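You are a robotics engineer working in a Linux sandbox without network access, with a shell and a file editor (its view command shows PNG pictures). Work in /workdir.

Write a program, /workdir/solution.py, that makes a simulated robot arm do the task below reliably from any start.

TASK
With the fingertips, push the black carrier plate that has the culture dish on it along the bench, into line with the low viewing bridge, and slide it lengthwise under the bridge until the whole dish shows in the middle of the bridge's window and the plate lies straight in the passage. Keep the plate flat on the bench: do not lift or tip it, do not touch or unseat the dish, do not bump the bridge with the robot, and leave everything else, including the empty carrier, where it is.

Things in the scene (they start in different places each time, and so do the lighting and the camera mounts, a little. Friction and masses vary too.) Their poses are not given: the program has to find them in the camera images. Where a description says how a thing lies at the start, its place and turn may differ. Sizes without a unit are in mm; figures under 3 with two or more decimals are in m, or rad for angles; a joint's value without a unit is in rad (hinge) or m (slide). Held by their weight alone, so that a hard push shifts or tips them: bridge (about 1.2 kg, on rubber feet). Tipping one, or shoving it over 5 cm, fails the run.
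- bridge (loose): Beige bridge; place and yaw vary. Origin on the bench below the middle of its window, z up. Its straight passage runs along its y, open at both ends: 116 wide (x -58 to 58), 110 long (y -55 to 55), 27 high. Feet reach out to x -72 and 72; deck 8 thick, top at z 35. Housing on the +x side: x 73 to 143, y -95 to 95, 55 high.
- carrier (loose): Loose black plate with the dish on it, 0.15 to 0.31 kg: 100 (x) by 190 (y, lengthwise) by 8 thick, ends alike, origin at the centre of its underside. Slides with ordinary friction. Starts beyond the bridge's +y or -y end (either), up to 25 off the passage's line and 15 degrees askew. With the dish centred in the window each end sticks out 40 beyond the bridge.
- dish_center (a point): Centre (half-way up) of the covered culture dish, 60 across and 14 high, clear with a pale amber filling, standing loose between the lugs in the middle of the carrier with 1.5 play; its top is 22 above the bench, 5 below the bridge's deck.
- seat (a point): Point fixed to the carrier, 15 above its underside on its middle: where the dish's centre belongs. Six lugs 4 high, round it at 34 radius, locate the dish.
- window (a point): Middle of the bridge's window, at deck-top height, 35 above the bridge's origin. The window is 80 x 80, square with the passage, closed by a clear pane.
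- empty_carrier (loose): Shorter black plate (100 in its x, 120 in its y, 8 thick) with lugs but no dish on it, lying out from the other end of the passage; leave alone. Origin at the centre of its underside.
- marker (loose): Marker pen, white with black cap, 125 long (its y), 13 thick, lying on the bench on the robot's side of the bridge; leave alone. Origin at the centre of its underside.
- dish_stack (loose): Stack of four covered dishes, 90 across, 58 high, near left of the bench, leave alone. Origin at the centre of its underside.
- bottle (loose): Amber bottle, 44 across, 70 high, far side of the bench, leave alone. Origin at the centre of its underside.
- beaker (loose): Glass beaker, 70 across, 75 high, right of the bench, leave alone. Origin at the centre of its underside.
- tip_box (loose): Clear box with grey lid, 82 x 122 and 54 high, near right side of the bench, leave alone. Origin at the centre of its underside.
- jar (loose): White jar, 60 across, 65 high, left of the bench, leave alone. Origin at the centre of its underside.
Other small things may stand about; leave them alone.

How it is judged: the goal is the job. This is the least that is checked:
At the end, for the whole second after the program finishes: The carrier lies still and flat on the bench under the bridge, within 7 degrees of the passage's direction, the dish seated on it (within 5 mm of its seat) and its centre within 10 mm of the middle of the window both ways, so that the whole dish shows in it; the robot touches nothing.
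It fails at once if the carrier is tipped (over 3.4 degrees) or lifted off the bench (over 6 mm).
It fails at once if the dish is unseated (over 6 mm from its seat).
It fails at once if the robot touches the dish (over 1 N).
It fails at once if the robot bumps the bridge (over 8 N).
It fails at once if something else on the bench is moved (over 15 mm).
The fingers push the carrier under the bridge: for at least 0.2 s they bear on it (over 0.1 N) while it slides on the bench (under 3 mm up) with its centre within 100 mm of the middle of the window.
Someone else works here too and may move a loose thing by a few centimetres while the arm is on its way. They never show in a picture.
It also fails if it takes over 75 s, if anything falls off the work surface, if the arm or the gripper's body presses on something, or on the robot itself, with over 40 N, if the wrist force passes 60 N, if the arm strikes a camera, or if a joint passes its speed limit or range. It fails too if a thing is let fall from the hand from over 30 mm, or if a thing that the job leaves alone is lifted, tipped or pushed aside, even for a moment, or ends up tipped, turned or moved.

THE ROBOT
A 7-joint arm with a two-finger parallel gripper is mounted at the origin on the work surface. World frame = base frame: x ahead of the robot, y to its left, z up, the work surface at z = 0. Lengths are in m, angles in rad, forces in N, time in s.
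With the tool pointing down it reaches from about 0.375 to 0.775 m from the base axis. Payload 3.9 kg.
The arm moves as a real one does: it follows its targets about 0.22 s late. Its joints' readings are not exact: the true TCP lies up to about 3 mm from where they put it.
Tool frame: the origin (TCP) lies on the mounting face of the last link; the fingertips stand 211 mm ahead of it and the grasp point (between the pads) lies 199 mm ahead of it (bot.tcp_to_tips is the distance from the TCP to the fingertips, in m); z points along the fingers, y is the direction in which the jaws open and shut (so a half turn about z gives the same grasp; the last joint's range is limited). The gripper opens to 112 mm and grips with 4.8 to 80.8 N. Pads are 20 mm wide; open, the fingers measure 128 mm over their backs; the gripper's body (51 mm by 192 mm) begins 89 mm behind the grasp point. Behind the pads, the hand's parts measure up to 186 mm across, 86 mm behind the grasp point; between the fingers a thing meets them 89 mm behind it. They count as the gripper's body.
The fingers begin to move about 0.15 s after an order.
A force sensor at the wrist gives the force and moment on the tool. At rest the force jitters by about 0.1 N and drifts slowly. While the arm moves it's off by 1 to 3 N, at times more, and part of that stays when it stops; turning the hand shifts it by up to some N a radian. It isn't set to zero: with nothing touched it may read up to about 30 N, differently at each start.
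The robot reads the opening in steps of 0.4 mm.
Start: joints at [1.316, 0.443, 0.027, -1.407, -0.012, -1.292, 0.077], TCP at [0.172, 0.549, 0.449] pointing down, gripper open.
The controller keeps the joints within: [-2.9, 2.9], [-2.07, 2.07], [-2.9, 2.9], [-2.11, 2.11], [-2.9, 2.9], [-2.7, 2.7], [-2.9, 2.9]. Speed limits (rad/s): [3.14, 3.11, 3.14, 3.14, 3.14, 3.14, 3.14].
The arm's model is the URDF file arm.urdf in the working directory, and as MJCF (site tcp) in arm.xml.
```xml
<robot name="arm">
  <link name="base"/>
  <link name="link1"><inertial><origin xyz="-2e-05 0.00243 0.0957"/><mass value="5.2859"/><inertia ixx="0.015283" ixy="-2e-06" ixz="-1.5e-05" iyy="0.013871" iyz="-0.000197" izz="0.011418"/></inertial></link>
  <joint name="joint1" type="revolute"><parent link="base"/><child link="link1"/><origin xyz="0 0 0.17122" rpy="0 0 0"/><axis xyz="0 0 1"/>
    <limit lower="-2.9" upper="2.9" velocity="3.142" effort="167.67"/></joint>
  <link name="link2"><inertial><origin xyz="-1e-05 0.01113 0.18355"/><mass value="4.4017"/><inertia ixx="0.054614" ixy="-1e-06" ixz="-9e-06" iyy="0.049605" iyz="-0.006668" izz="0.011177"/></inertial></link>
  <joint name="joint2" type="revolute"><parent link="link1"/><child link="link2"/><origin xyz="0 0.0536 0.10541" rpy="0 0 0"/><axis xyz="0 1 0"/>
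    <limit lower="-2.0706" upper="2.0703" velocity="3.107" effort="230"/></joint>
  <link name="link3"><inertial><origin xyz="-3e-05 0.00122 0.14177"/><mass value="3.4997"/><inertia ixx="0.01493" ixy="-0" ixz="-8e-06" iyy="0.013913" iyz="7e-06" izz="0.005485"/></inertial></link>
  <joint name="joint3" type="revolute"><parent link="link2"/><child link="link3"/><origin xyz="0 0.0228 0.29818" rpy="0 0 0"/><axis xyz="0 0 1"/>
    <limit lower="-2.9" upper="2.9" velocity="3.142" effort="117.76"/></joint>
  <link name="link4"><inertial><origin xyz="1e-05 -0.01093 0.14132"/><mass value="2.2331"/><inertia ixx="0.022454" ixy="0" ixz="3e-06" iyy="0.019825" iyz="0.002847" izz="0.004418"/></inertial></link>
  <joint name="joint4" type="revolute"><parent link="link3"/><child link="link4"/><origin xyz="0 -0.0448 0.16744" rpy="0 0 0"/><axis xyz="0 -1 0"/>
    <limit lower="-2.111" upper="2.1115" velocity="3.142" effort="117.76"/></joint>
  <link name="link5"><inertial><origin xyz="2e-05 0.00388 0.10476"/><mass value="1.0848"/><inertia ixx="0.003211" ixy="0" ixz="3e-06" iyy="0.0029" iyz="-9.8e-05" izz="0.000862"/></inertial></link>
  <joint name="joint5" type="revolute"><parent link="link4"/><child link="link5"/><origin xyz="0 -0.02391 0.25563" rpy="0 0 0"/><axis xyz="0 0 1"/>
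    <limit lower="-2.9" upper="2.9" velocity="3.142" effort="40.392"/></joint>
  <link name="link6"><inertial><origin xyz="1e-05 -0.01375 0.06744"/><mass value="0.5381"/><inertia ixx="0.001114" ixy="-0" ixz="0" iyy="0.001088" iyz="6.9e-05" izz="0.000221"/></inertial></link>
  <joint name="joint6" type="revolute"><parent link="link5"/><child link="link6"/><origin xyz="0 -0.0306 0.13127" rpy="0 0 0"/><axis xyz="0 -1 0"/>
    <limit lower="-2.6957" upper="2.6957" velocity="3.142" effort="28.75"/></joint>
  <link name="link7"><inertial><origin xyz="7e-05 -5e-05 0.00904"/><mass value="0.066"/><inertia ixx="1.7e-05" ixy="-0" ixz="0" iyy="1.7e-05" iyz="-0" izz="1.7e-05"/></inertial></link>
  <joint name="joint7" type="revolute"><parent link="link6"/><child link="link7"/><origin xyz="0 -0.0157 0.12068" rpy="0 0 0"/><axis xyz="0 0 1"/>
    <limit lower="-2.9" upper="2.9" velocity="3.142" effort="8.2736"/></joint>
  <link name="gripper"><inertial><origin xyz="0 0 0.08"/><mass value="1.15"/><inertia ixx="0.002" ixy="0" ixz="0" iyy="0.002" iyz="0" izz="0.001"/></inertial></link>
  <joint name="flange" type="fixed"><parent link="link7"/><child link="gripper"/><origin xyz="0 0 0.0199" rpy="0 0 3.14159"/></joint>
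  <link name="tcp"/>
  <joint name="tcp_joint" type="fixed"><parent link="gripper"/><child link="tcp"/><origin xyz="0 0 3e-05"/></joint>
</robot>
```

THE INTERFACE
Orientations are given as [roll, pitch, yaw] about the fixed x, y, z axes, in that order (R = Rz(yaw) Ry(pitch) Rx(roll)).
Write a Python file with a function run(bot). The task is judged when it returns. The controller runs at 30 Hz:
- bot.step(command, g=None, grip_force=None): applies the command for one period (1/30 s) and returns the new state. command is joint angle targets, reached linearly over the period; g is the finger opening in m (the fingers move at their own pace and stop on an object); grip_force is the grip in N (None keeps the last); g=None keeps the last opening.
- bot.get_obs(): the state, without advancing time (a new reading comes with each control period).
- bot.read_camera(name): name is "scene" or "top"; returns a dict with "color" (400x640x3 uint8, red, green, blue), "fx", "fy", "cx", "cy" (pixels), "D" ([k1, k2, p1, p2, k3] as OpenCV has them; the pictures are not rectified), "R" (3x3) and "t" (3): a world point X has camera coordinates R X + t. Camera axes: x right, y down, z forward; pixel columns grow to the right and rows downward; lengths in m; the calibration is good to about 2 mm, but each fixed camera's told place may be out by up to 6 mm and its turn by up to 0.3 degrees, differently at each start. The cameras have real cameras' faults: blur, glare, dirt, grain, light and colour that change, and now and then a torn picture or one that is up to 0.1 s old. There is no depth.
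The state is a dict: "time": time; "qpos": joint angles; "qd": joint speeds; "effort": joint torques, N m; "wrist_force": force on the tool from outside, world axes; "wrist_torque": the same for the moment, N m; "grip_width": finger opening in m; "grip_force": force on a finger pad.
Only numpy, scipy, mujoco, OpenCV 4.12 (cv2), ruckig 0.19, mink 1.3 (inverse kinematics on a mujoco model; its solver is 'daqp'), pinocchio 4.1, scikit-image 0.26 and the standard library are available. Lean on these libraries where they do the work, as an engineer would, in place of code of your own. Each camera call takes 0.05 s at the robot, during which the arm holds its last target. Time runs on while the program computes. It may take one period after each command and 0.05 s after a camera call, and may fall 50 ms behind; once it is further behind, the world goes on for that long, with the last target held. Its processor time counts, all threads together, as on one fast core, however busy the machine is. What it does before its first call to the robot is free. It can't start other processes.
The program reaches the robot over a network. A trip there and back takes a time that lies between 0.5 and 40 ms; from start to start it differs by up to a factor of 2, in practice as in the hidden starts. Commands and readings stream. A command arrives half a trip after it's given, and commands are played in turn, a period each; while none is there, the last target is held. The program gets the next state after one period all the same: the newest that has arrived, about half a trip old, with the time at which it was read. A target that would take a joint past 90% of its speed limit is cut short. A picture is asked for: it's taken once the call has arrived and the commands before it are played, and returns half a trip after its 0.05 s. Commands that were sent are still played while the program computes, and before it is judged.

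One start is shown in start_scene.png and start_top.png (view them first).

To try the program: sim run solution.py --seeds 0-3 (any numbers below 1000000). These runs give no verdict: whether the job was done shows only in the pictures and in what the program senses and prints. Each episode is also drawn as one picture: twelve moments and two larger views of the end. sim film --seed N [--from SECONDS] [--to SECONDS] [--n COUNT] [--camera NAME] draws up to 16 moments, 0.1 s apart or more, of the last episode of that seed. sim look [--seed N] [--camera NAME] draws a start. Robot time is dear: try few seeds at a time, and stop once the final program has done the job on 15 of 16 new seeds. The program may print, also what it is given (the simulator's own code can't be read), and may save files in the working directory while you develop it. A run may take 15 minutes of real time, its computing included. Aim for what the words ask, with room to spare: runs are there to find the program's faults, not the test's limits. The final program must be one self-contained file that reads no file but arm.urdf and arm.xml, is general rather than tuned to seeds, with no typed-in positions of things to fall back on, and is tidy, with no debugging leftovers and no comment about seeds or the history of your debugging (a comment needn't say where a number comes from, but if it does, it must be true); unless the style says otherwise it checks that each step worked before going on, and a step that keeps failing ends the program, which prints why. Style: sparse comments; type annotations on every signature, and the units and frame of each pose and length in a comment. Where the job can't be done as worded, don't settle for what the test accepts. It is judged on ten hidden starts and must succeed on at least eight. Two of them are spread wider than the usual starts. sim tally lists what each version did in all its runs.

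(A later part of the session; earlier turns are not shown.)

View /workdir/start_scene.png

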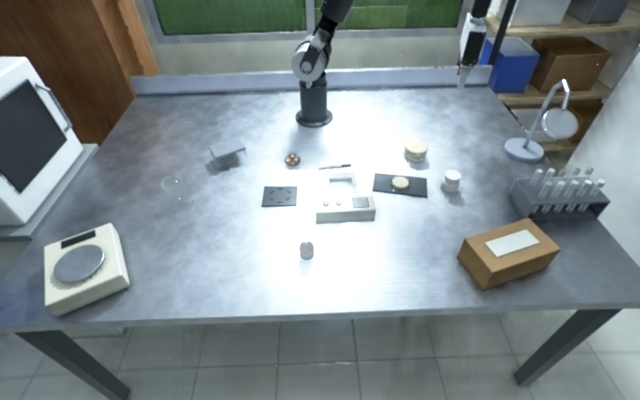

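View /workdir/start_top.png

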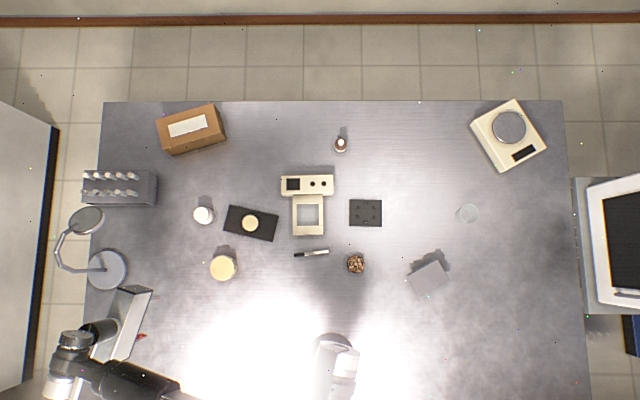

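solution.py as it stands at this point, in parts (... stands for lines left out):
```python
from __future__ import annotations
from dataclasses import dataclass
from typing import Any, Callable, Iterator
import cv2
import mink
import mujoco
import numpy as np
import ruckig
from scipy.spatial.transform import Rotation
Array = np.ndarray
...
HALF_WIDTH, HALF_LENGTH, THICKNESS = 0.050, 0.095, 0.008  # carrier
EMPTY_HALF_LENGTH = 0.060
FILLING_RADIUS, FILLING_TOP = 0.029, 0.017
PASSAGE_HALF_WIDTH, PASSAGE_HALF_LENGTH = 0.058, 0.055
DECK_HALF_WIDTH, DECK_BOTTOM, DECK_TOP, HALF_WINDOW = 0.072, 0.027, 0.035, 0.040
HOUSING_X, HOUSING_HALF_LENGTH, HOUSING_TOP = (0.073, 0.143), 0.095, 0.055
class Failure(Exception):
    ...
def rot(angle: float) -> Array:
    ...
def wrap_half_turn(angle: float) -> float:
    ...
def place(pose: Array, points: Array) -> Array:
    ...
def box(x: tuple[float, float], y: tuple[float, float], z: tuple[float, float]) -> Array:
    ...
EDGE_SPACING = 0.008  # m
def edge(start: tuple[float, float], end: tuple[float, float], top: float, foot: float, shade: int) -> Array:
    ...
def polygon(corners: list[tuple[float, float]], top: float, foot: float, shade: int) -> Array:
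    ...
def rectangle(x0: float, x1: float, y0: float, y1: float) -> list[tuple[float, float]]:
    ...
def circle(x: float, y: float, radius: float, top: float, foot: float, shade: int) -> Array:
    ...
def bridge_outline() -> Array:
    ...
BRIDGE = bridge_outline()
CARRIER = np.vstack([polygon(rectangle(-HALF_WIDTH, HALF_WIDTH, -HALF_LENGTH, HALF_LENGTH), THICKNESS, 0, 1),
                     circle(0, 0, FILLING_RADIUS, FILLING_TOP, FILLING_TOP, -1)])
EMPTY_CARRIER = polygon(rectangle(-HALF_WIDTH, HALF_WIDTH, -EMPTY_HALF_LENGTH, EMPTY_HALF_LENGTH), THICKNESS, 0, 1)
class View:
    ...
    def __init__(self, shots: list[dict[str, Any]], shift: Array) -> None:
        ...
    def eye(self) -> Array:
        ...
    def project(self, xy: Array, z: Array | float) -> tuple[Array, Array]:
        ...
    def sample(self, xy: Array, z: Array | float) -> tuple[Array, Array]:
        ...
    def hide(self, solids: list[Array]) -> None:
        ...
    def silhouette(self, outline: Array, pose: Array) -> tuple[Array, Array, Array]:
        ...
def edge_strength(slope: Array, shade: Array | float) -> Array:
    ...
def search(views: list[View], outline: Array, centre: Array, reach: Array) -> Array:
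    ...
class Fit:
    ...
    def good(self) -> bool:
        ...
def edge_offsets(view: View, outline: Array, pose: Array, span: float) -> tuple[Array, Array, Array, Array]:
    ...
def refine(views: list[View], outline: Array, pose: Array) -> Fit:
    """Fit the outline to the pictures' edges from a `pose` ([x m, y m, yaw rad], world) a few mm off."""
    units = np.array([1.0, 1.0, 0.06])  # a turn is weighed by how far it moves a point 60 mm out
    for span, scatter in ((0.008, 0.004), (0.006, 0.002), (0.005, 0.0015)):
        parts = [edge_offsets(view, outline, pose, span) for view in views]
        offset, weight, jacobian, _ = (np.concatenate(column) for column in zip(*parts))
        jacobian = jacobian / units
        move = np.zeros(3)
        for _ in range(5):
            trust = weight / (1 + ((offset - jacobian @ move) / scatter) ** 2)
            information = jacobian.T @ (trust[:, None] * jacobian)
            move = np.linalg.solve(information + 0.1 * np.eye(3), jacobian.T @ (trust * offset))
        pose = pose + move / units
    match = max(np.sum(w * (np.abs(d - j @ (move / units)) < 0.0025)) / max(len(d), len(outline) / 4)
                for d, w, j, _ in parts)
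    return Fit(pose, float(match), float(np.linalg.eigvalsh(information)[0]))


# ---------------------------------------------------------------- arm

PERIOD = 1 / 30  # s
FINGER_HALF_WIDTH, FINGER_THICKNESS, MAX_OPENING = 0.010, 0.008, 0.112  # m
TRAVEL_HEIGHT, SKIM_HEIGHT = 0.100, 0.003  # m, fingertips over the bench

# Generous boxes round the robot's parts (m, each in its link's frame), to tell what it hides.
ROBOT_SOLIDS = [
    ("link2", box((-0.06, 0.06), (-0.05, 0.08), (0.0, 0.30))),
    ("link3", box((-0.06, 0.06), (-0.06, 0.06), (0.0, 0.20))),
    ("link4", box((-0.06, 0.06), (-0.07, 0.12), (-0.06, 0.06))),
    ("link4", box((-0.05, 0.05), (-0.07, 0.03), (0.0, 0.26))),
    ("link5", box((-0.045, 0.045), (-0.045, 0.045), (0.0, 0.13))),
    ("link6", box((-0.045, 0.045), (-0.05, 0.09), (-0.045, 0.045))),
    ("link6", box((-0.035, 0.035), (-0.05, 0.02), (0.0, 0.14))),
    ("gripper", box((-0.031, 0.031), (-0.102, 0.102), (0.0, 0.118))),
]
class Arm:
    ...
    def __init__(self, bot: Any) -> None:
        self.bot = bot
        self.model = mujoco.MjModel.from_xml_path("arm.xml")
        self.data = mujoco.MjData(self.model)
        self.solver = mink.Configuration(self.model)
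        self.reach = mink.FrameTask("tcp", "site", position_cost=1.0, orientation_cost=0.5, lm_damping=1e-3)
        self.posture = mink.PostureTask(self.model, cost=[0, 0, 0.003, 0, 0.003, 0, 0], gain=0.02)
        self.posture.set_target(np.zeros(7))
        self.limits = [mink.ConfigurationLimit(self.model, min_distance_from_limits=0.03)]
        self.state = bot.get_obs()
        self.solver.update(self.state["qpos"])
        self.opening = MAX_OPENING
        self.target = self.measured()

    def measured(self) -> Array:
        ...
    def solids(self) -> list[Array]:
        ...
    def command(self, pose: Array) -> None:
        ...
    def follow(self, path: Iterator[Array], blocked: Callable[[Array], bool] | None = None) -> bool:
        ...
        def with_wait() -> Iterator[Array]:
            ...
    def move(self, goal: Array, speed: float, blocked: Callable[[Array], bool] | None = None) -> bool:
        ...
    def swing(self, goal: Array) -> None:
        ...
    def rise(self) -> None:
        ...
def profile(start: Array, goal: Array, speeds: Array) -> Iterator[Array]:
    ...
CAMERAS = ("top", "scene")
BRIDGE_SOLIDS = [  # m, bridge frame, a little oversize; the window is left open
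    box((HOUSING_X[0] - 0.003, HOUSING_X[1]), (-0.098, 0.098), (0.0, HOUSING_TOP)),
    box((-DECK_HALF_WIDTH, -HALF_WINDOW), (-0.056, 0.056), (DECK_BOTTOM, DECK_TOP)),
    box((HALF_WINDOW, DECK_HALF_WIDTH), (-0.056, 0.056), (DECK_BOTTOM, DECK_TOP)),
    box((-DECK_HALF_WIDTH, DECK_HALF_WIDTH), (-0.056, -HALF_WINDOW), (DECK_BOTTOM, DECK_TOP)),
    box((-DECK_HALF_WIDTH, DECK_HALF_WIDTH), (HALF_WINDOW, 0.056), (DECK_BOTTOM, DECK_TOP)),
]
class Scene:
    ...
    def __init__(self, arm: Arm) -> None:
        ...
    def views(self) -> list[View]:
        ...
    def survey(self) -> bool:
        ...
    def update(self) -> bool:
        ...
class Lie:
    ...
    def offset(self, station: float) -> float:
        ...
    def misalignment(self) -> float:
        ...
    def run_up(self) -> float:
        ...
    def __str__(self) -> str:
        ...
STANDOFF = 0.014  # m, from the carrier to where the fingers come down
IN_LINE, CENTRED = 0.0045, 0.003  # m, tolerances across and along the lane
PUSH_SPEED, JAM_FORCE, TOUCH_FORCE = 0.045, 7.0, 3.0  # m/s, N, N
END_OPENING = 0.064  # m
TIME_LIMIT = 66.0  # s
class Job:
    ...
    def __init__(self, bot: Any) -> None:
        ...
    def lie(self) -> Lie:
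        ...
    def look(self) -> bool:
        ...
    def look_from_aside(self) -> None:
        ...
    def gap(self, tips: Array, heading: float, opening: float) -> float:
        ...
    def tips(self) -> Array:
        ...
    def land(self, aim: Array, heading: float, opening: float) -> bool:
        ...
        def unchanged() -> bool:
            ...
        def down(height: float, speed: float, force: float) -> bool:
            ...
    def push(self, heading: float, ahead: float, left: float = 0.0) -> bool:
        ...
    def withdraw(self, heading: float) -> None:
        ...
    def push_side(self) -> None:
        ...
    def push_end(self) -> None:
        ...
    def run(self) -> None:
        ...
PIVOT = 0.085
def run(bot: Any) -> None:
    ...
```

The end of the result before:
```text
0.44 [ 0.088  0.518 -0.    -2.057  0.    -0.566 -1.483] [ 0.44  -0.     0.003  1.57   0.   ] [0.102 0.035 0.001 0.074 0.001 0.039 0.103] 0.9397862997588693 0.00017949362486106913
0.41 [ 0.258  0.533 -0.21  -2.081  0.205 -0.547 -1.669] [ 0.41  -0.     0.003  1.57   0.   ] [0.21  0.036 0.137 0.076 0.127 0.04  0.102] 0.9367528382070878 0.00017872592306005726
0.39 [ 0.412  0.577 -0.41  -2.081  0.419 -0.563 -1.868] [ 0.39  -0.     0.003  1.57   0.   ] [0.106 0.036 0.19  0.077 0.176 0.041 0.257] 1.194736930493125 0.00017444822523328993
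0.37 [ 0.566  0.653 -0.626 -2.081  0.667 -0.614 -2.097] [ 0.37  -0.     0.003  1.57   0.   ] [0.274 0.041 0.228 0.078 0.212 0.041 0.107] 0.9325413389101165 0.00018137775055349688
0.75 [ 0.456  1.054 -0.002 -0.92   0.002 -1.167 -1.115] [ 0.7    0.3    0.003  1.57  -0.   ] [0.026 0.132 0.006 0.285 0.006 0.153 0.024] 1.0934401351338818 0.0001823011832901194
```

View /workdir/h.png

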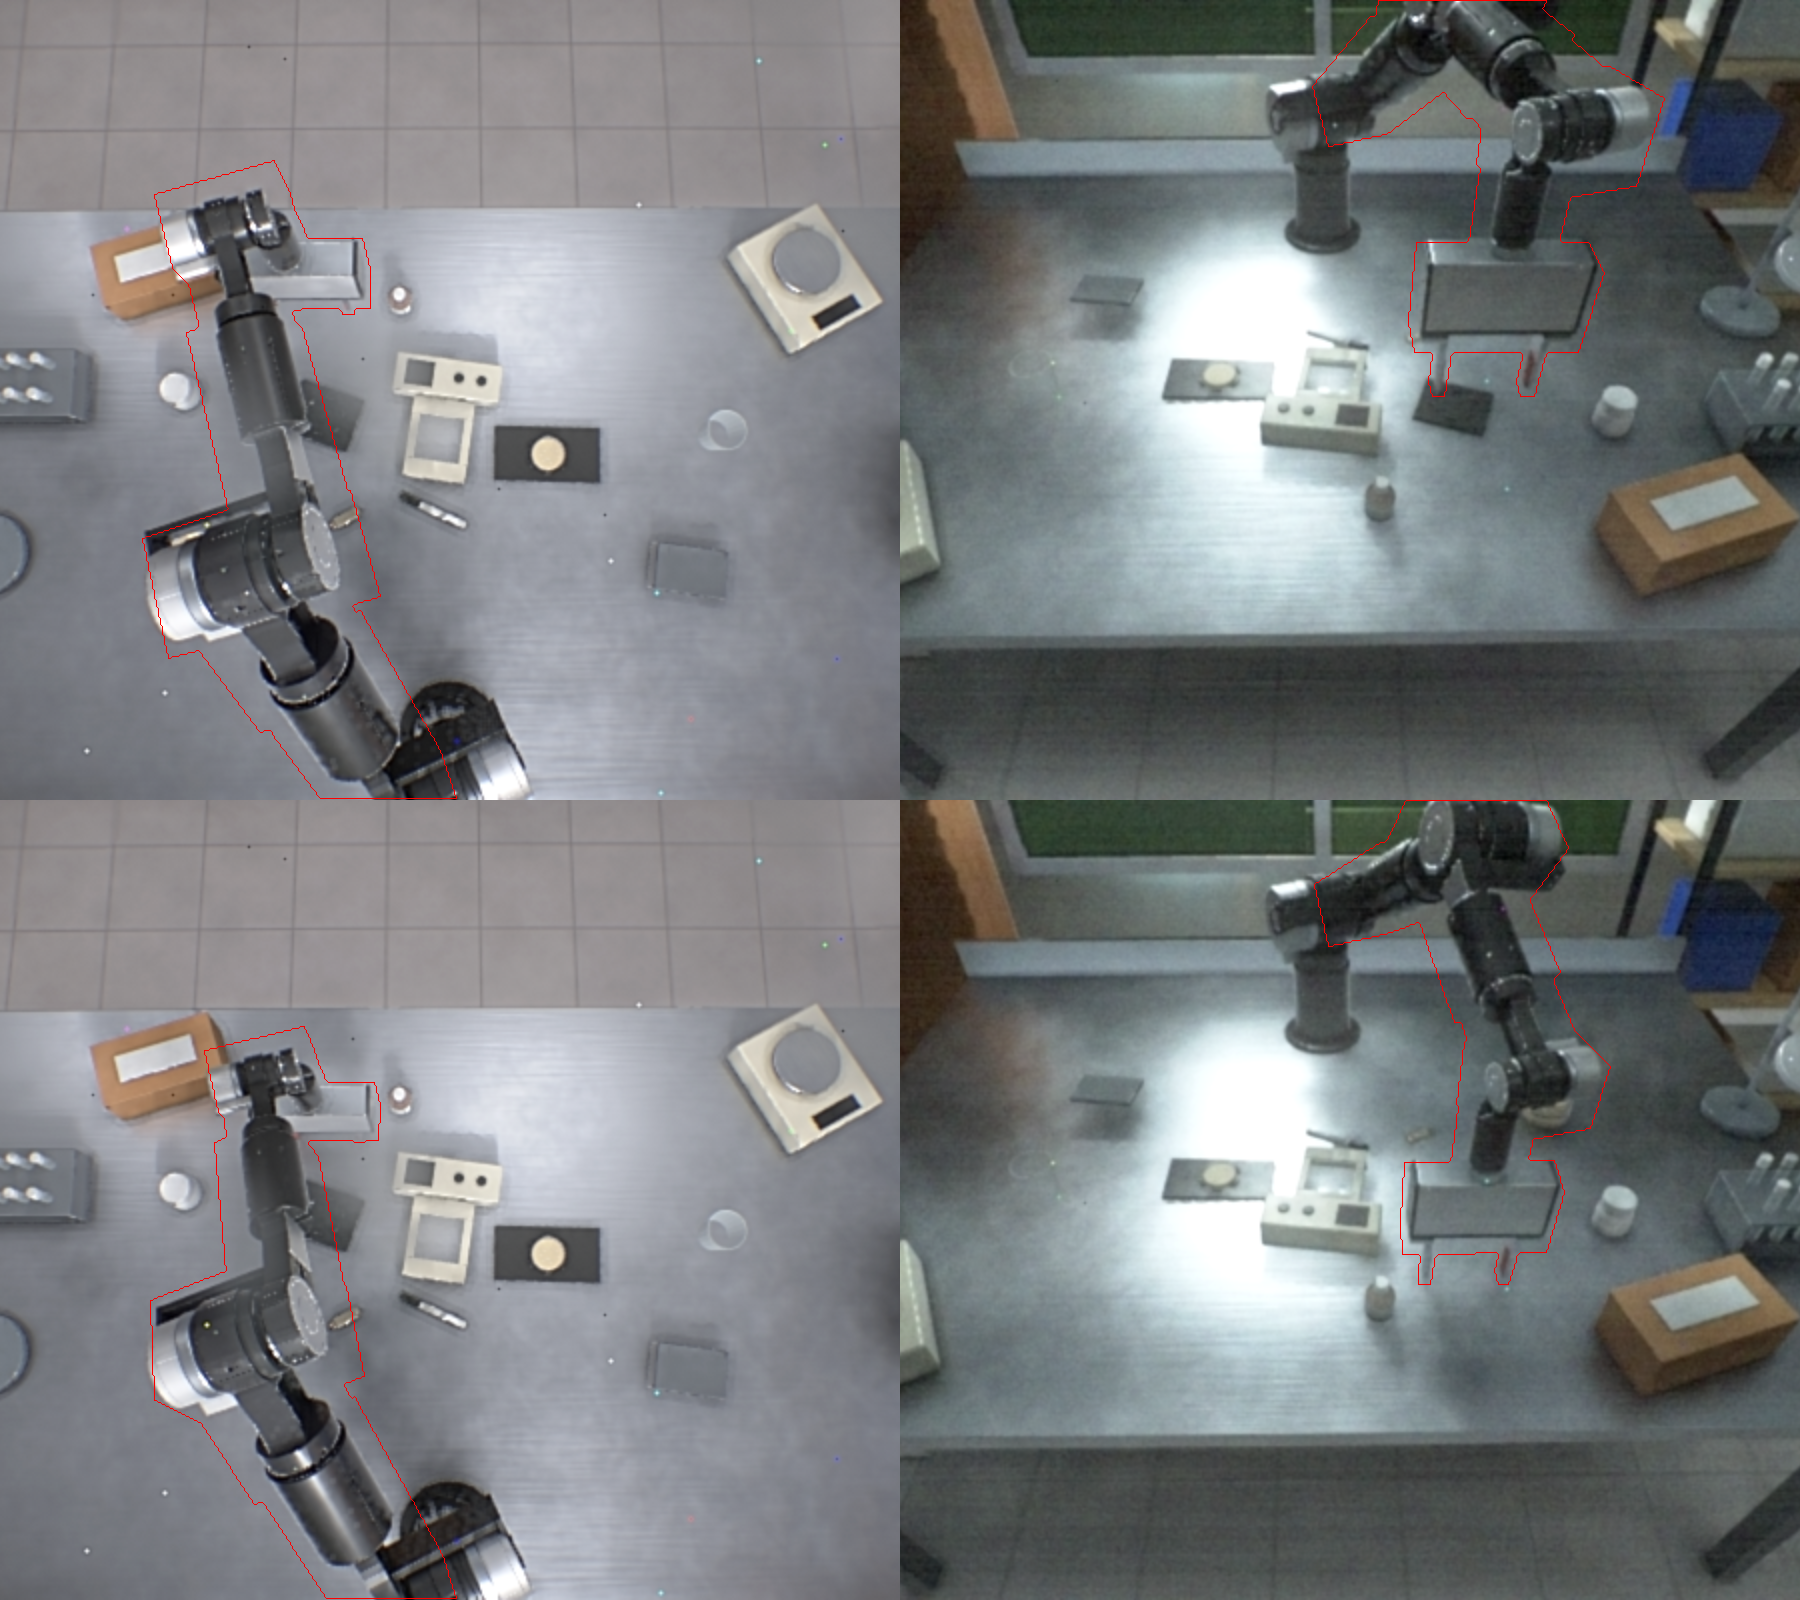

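```bash
cd /workdir; python3 - <<'E'
s=open('solution.py').read()
s=s.replace("min_distance_from_limits=0.03","min_distance_from_limits=0.05")
s=s.replace('box((-0.06, 0.06), (-0.07, 0.12), (-0.06, 0.06))','box((-0.055, 0.055), (-0.05, 0.12), (-0.055, 0.055))').replace('box((-0.05, 0.05), (-0.07, 0.03), (0.0, 0.26))','box((-0.04, 0.04), (-0.06, 0.02), (0.0, 0.26))').replace('box((-0.045, 0.045), (-0.045, 0.045), (0.0, 0.13))','box((-0.038, 0.038), (-0.04, 0.04), (0.0, 0.13))').replace('box((-0.045, 0.045), (-0.05, 0.09), (-0.045, 0.045))','box((-0.04, 0.04), (-0.04, 0.09), (-0.04, 0.04))')
open('solution.py','w').write(s)
E
cat > hooks.py <<'E'

import pickle, os, time as _t
_run=run
def run(bot):
    g=globals(); L={'steps':[],'looks':[]}; J={}
    _c=Arm.command
    def command(s,p):
        _c(s,p); L['steps'].append([s.state['time'],*p,*s.measured(),*s.state['wrist_force'],J.get('push',0)])
    Arm.command=command
    _r=g['refine']; fits=[]
    def rf(v,o,p):
        f=_r(v,o,p); fits.append(f); J['v']=v; return f
    g['refine']=rf
    _u=Scene.update
    def up(s):
        fits.clear(); ok=_u(s); j=J['j']
        print(f"    [{s.arm.state['time']:.1f}] look {ok} z={s.arm.measured()[2]*1e3:.1f}",*[f"m{f.match:.2f} s{f.support:.0f}" for f in fits],j.lie(),'B',np.round(s.bridge*[1e3,1e3,57.3],1),'bias',np.round(j.bias*1e3,1))
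        L['looks'].append(dict(t=s.arm.state['time'],q=s.arm.state['qpos'],g=s.arm.state['grip_width'],ok=ok,fits=[f.pose for f in fits],v=[(v.lens,v.shift,v.clear) for v in J['v']]))
        return ok
    Scene.update=up
    _i=Job.__init__
    def init(s,b): _i(s,b); J['j']=s
    Job.__init__=init
    _m=Arm.move
    def mv(s,goal,speed,*a):
        n=len(L['steps']); f0=s.state['wrist_force']; p0=s.target.copy(); ok=_m(s,goal,speed,*a)
        if speed==PUSH_SPEED:
            A=np.array(L['steps'][n:]); b=J['j'].bench; F=A[:,11:14]-f0
            print(f"   push {np.linalg.norm(goal[:2]-p0[:2])*1e3:.1f} ok={ok} z {(A[:,8].min()-b)*1e3:.1f}..{(A[:,8].max()-b)*1e3:.1f} Fxy {np.hypot(F[:,0],F[:,1]).max():.1f} Fz {F[:,2].min():.1f}..{F[:,2].max():.1f} err {np.round((A[-1,6:8]-goal[:2])*1e3,1)} yaw {np.degrees(wrap_half_turn(A[-1,9]-goal[3])):.1f}")
        return ok
    Arm.move=mv
    try: _run(bot)
    finally:
        print('bench',J['j'].bench,'shifts',np.round(J['j'].scene.shifts[0]*2e3,1))
        name='data/run_%d_%d.pkl'%tuple(np.round(L['looks'][0]['fits'][0][:2]*1e3)); print(name)
        pickle.dump(L,open(name,'wb'))
E
cat solution.py hooks.py > dbg.py; sim run dbg.py --seeds 0-2 --film
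```

```text
seed 0: ran (60.04 s, 1.63 s of it while the program computed)
  peaks (forces smoothed over 0.04 s; joint_speed as a share of its limit): {'wrist_N': 25.5, 'joint_speed': 0.36}
  printed:
        [0.0] look True z=237.8 m0.98 s79 m1.00 s47 196.3 mm to go, -2.3 mm aside, +6.2 deg askew B [499.8  16.6  -8.3] bias [0. 0.]
    0.0 s: 196.3 mm to go, -2.3 mm aside, +6.2 deg askew
        [5.2] look True z=100.0 m0.98 s72 m0.84 s29 196.4 mm to go, -2.1 mm aside, +6.8 deg askew B [499.7  16.8  -8.4] bias [0. 0.]
        [11.2] look True z=5.1 m0.97 s59 m1.00 s15 196.7 mm to go, -1.8 mm aside, +7.0 deg askew B [499.6  16.9  -8.4] bias [0. 0.]
       push 28.6 ok=True z -0.0..3.1 Fxy 6.1 Fz -0.6..15.6 err [0.1 0.7] yaw 0.1
        [12.9] look True z=3.3 m0.97 s66 m0.76 s11 191.8 mm to go, +10.4 mm aside, +0.3 deg askew B [499.6  16.9  -8.4] bias [0. 0.]
        [15.5] look True z=98.4 m0.98 s72 m1.00 s23 191.2 mm to go, +9.6 mm aside, +0.0 deg askew B [499.7  16.8  -8.4] bias [ 7.3 -1.1]
    15.5 s: 191.2 mm to go, +9.6 mm aside, +0.0 deg askew
        [17.3] look False z=100.0 m0.99 s72 m0.55 s12 191.2 mm to go, +9.6 mm aside, +0.0 deg askew B [499.7  16.8  -8.4] bias [ 7.3 -1.1]
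        [17.3] look True z=100.0 m0.99 s72 m0.57 s13 191.3 mm to go, +7.8 mm aside, +0.1 deg askew B [499.8  16.7  -8.4] bias [ 7.3 -1.1]
        [20.9] look True z=4.6 m1.00 s71 m0.67 s17 190.9 mm to go, +9.6 mm aside, +0.6 deg askew B [499.9  16.7  -8.4] bias [ 7.3 -1.1]
       push 17.7 ok=True z 2.3..3.4 Fxy 0.8 Fz -0.5..0.7 err [-0.7 -0.7] yaw -0.1
        [22.5] look True z=4.3 m1.00 s71 m0.70 s16 190.2 mm to go, +4.7 mm aside, +0.9 deg askew B [499.8  16.7  -8.4] bias [ 7.3 -1.1]
       push 5.1 ok=True z 3.3..3.4 Fxy 0.9 Fz 0.3..1.2 err [-0.1  0.3] yaw 0.0
        [23.7] look True z=4.4 m1.00 s71 m0.66 s14 190.8 mm to go, -0.3 mm aside, +0.9 deg askew B [499.8  16.7  -8.4] bias [ 6.4 -0.9]
        [26.2] look True z=98.7 m0.99 s71 m0.57 s14 190.8 mm to go, -1.8 mm aside, +0.2 deg askew B [499.7  16.7  -8.4] bias [ 6.9 -1. ]
    26.2 s: 190.8 mm to go, -1.8 mm aside, +0.2 deg askew
        [29.0] look True z=100.5 m0.99 s71 m0.99 s38 191.1 mm to go, -1.7 mm aside, +0.1 deg askew B [499.8  16.8  -8.4] bias [ 6.9 -1. ]
        [32.0] look True z=4.3 m0.99 s70 m0.98 s29 191.4 mm to go, -1.6 mm aside, +0.3 deg askew B [499.8  16.9  -8.4] bias [ 6.9 -1. ]
       push 43.0 ok=False z 0.2..3.0 Fxy 7.9 Fz -0.2..6.7 err [ -5.6 -35.4] yaw -0.2
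    the push met resistance
        [35.2] look True z=98.8 m0.99 s70 m0.99 s39 191.1 mm to go, -1.6 mm aside, +0.2 deg askew B [499.8  16.8  -8.4] bias [ 6.9 -1. ]
    35.2 s: 191.1 mm to go, -1.6 mm aside, +0.2 deg askew
        [36.4] look True z=101.2 m1.00 s71 m0.99 s39 191.1 mm to go, -1.7 mm aside, +0.2 deg askew B [499.8  16.8  -8.4] bias [ 6.9 -1. ]
        [39.4] look True z=4.3 m0.98 s70 m0.98 s28 191.3 mm to go, -1.5 mm aside, +0.2 deg askew B [499.7  16.8  -8.3] bias [ 6.9 -1. ]
       push 43.2 ok=False z 0.2..3.0 Fxy 9.4 Fz -0.3..8.0 err [ -4.6 -33.6] yaw -0.1
    the push met resistance
        [42.5] look True z=98.9 m0.99 s71 m0.99 s38 191.1 mm to go, -1.6 mm aside, +0.1 deg askew B [499.8  16.8  -8.4] bias [ 6.9 -1. ]
    42.5 s: 191.1 mm to go, -1.6 mm aside, +0.1 deg askew
        [43.4] look True z=101.2 m0.99 s71 m0.99 s38 191.0 mm to go, -1.6 mm aside, +0.2 deg askew B [499.8  16.8  -8.4] bias [ 6.9 -1. ]
        [46.5] look True z=4.2 m0.99 s70 m0.98 s27 191.4 mm to go, -1.6 mm aside, +0.4 deg askew B [499.7  16.9  -8.4] bias [ 6.9 -1. ]
       push 43.0 ok=True z 0.2..3.0 Fxy 7.1 Fz -1.0..6.2 err [ 0.2 -0.1] yaw 0.0
        [48.6] look True z=4.0 m0.98 s70 m1.00 s21 160.7 mm to go, -0.7 mm aside, -0.1 deg askew B [499.7  16.7  -8.3] bias [ 6.9 -1. ]
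       push 60.6 ok=True z 2.9..3.0 Fxy 0.9 Fz -0.9..0.4 err [-0.1 -0.5] yaw -0.0
        [51.1] look True z=4.1 m0.98 s78 m0.98 s9 100.8 mm to go, -0.1 mm aside, -0.5 deg askew B [499.6  16.8  -8.4] bias [ 6.7 -2.4]
       push 80.3 ok=True z 3.0..3.1 Fxy 0.8 Fz -0.4..1.0 err [-0.2 -0.6] yaw -0.0
        [54.1] look True z=4.1 m0.99 s60 m0.96 s9 20.7 mm to go, -2.1 mm aside, +0.9 deg askew B [499.4  17.3  -8.6] bias [ 6.7 -2. ]
       push 20.2 ok=True z 3.0..3.0 Fxy 0.7 Fz -0.2..0.6 err [ 0.1 -0.2] yaw 0.0
        [55.7] look True z=4.0 m0.99 s58 m1.00 s6 0.4 mm to go, +1.9 mm aside, +0.1 deg askew B [499.3  17.4  -8.6] bias [ 6.7 -2.1]
        [58.2] look True z=98.9 m0.99 s55 m0.97 s7 0.0 mm to go, -2.0 mm aside, -0.0 deg askew B [499.4  17.4  -8.5] bias [ 6.7 -2.6]
    58.2 s: 0.0 mm to go, -2.0 mm aside, -0.0 deg askew
    done
    bench 0.0010378438209197316 shifts [-14.6  -1.1]
    data/run_500_17.pkl
seed 1: ran (74.35 s, 1.93 s of it while the program computed)
  peaks (forces smoothed over 0.04 s; joint_speed as a share of its limit): {'wrist_N': 14.35, 'joint_speed': 0.26}
  printed:
        [0.0] look True z=237.8 m0.97 s102 m0.99 s46 214.2 mm to go, -2.6 mm aside, -2.6 deg askew B [621.8 -51.2   7.8] bias [0. 0.]
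    0.0 s: 214.2 mm to go, -2.6 mm aside, -2.6 deg askew
        [4.7] look True z=101.3 m0.97 s94 m1.00 s23 214.1 mm to go, -2.8 mm aside, -2.7 deg askew B [621.7 -51.3   7.8] bias [0. 0.]
        [10.6] look True z=5.8 m0.98 s85 m1.00 s14 214.3 mm to go, -2.4 mm aside, -2.7 deg askew B [621.6 -51.3   7.8] bias [0. 0.]
       push 15.8 ok=False z -0.2..3.0 Fxy 10.6 Fz 0.1..18.6 err [12.8  2.1] yaw -0.0
    the push met resistance
        [13.7] look True z=98.3 m0.99 s94 m1.00 s22 214.3 mm to go, -2.7 mm aside, -2.7 deg askew B [621.7 -51.3   7.8] bias [0. 0.]
    13.7 s: 214.3 mm to go, -2.7 mm aside, -2.7 deg askew
        [15.0] look True z=100.6 m0.98 s94 m1.00 s23 214.2 mm to go, -2.8 mm aside, -2.7 deg askew B [621.7 -51.3   7.8] bias [0. 0.]
        [18.0] look True z=4.6 m0.98 s88 m1.00 s14 214.3 mm to go, -2.4 mm aside, -2.7 deg askew B [621.6 -51.3   7.8] bias [0. 0.]
       push 16.0 ok=False z -0.2..3.1 Fxy 10.3 Fz 0.0..15.3 err [13.1  2.7] yaw -0.1
    the push met resistance
        [21.0] look True z=98.2 m0.98 s93 m1.00 s21 214.3 mm to go, -2.8 mm aside, -2.7 deg askew B [621.7 -51.3   7.8] bias [0. 0.]
    21.0 s: 214.3 mm to go, -2.8 mm aside, -2.7 deg askew
        [22.1] look True z=100.6 m0.97 s95 m1.00 s24 214.1 mm to go, -2.8 mm aside, -2.7 deg askew B [621.7 -51.3   7.8] bias [0. 0.]
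        [25.1] look True z=4.6 m0.98 s87 m1.00 s14 214.4 mm to go, -2.4 mm aside, -2.7 deg askew B [621.6 -51.3   7.8] bias [0. 0.]
       push 16.0 ok=False z -0.1..3.0 Fxy 10.2 Fz -0.0..17.0 err [13.3  2.8] yaw -0.0
    the push met resistance
        [28.2] look True z=98.5 m0.98 s94 m1.00 s22 214.3 mm to go, -2.7 mm aside, -2.7 deg askew B [621.7 -51.3   7.8] bias [0. 0.]
    28.2 s: 214.3 mm to go, -2.7 mm aside, -2.7 deg askew
        [29.5] look True z=100.6 m0.97 s95 m1.00 s24 214.0 mm to go, -2.8 mm aside, -2.6 deg askew B [621.7 -51.3   7.8] bias [0. 0.]
        [32.5] look True z=4.5 m0.98 s87 m1.00 s13 214.4 mm to go, -2.4 mm aside, -2.7 deg askew B [621.6 -51.3   7.8] bias [0. 0.]
       push 16.0 ok=False z -0.1..3.0 Fxy 10.7 Fz -0.2..15.0 err [13.2  2.4] yaw -0.0
    the push met resistance
        [35.6] look True z=98.2 m0.98 s93 m1.00 s22 214.2 mm to go, -2.8 mm aside, -2.7 deg askew B [621.7 -51.3   7.8] bias [0. 0.]
    35.6 s: 214.2 mm to go, -2.8 mm aside, -2.7 deg askew
        [36.9] look True z=100.6 m0.97 s95 m1.00 s24 214.1 mm to go, -2.8 mm aside, -2.7 deg askew B [621.7 -51.3   7.8] bias [0. 0.]
        [39.9] look True z=4.6 m0.98 s88 m1.00 s14 214.3 mm to go, -2.3 mm aside, -2.7 deg askew B [621.7 -51.3   7.8] bias [0. 0.]
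       push 16.1 ok=False z -0.1..3.0 Fxy 11.0 Fz -0.2..15.4 err [13.2  2.5] yaw -0.0
    the push met resistance
        [42.9] look True z=98.2 m0.98 s94 m1.00 s22 214.2 mm to go, -2.8 mm aside, -2.7 deg askew B [621.7 -51.3   7.8] bias [0. 0.]
    42.9 s: 214.2 mm to go, -2.8 mm aside, -2.7 deg askew
        [44.2] look True z=100.5 m0.97 s95 m1.00 s24 214.2 mm to go, -2.7 mm aside, -2.7 deg askew B [621.7 -51.3   7.8] bias [0. 0.]
        [47.3] look True z=4.6 m0.98 s88 m1.00 s14 214.3 mm to go, -2.3 mm aside, -2.7 deg askew B [621.6 -51.3   7.8] bias [0. 0.]
       push 16.0 ok=False z -0.1..3.0 Fxy 10.6 Fz -0.0..15.4 err [13.2  2.8] yaw -0.1
    the push met resistance
        [50.4] look True z=98.2 m0.99 s94 m1.00 s22 214.2 mm to go, -2.8 mm aside, -2.7 deg askew B [621.7 -51.3   7.8] bias [0. 0.]
    50.4 s: 214.2 mm to go, -2.8 mm aside, -2.7 deg askew
        [51.7] look True z=100.6 m0.97 s95 m1.00 s24 214.1 mm to go, -2.7 mm aside, -2.7 deg askew B [621.7 -51.3   7.8] bias [0. 0.]
        [54.7] look True z=4.6 m0.98 s88 m1.00 s14 214.4 mm to go, -2.4 mm aside, -2.8 deg askew B [621.7 -51.3   7.8] bias [0. 0.]
       push 16.1 ok=False z -0.2..3.1 Fxy 9.8 Fz -0.1..16.8 err [13.3  2.8] yaw -0.0
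    the push met resistance
        [57.8] look True z=98.2 m0.98 s94 m1.00 s23 214.2 mm to go, -2.8 mm aside, -2.7 deg askew B [621.7 -51.3   7.8] bias [0. 0.]
    57.8 s: 214.2 mm to go, -2.8 mm aside, -2.7 deg askew
        [58.9] look True z=100.5 m0.97 s95 m1.00 s24 214.1 mm to go, -2.7 mm aside, -2.7 deg askew B [621.7 -51.3   7.8] bias [0. 0.]
        [61.9] look True z=4.6 m0.98 s87 m1.00 s14 214.4 mm to go, -2.4 mm aside, -2.7 deg askew B [621.6 -51.3   7.8] bias [0. 0.]
       push 16.0 ok=False z -0.2..3.0 Fxy 10.4 Fz -0.7..15.2 err [13.1  2.8] yaw -0.1
    the push met resistance
        [65.0] look True z=98.5 m0.98 s94 m1.00 s22 214.2 mm to go, -2.8 mm aside, -2.7 deg askew B [621.7 -51.3   7.8] bias [0. 0.]
    65.0 s: 214.2 mm to go, -2.8 mm aside, -2.7 deg askew
        [66.3] look True z=100.6 m0.97 s95 m1.00 s24 214.0 mm to go, -2.7 mm aside, -2.7 deg askew B [621.7 -51.3   7.8] bias [0. 0.]
        [69.4] look True z=4.6 m0.98 s88 m1.00 s13 214.3 mm to go, -2.4 mm aside, -2.7 deg askew B [621.6 -51.3   7.8] bias [0. 0.]
       push 16.0 ok=False z -0.2..3.1 Fxy 10.4 Fz -0.1..16.4 err [13.1  2.7] yaw -0.1
    the push met resistance
        [72.5] look True z=98.5 m0.98 s94 m1.00 s22 214.2 mm to go, -2.8 mm aside, -2.7 deg askew B [621.7 -51.3   7.8] bias [0. 0.]
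    stopped: out of time
    bench 0.001354188939721973 shifts [11.3 -9.2]
    data/run_622_-51.pkl
seed 2: ran (3.53 s, 1.22 s of it while the program computed)
  peaks (forces smoothed over 0.04 s; joint_speed as a share of its limit): {'wrist_N': 0.14, 'joint_speed': 0.0}
  printed:
        [0.0] look True z=237.8 m1.00 s86 m0.95 s42 202.0 mm to go, +10.5 mm aside, -12.5 deg askew B [512.2  -3.4  -7.1] bias [0. 0.]
    0.0 s: 202.0 mm to go, +10.5 mm aside, -12.5 deg askew
    stopped: the carrier is out of line, with no room for the fingers beside it
    bench None shifts [-4.7  5. ]
    data/run_512_-3.pkl
seed 0 drawn, picture: /workdir/pics/film_17_0.png
seed 1 drawn, picture: /workdir/pics/film_17_1.png
3 run
```

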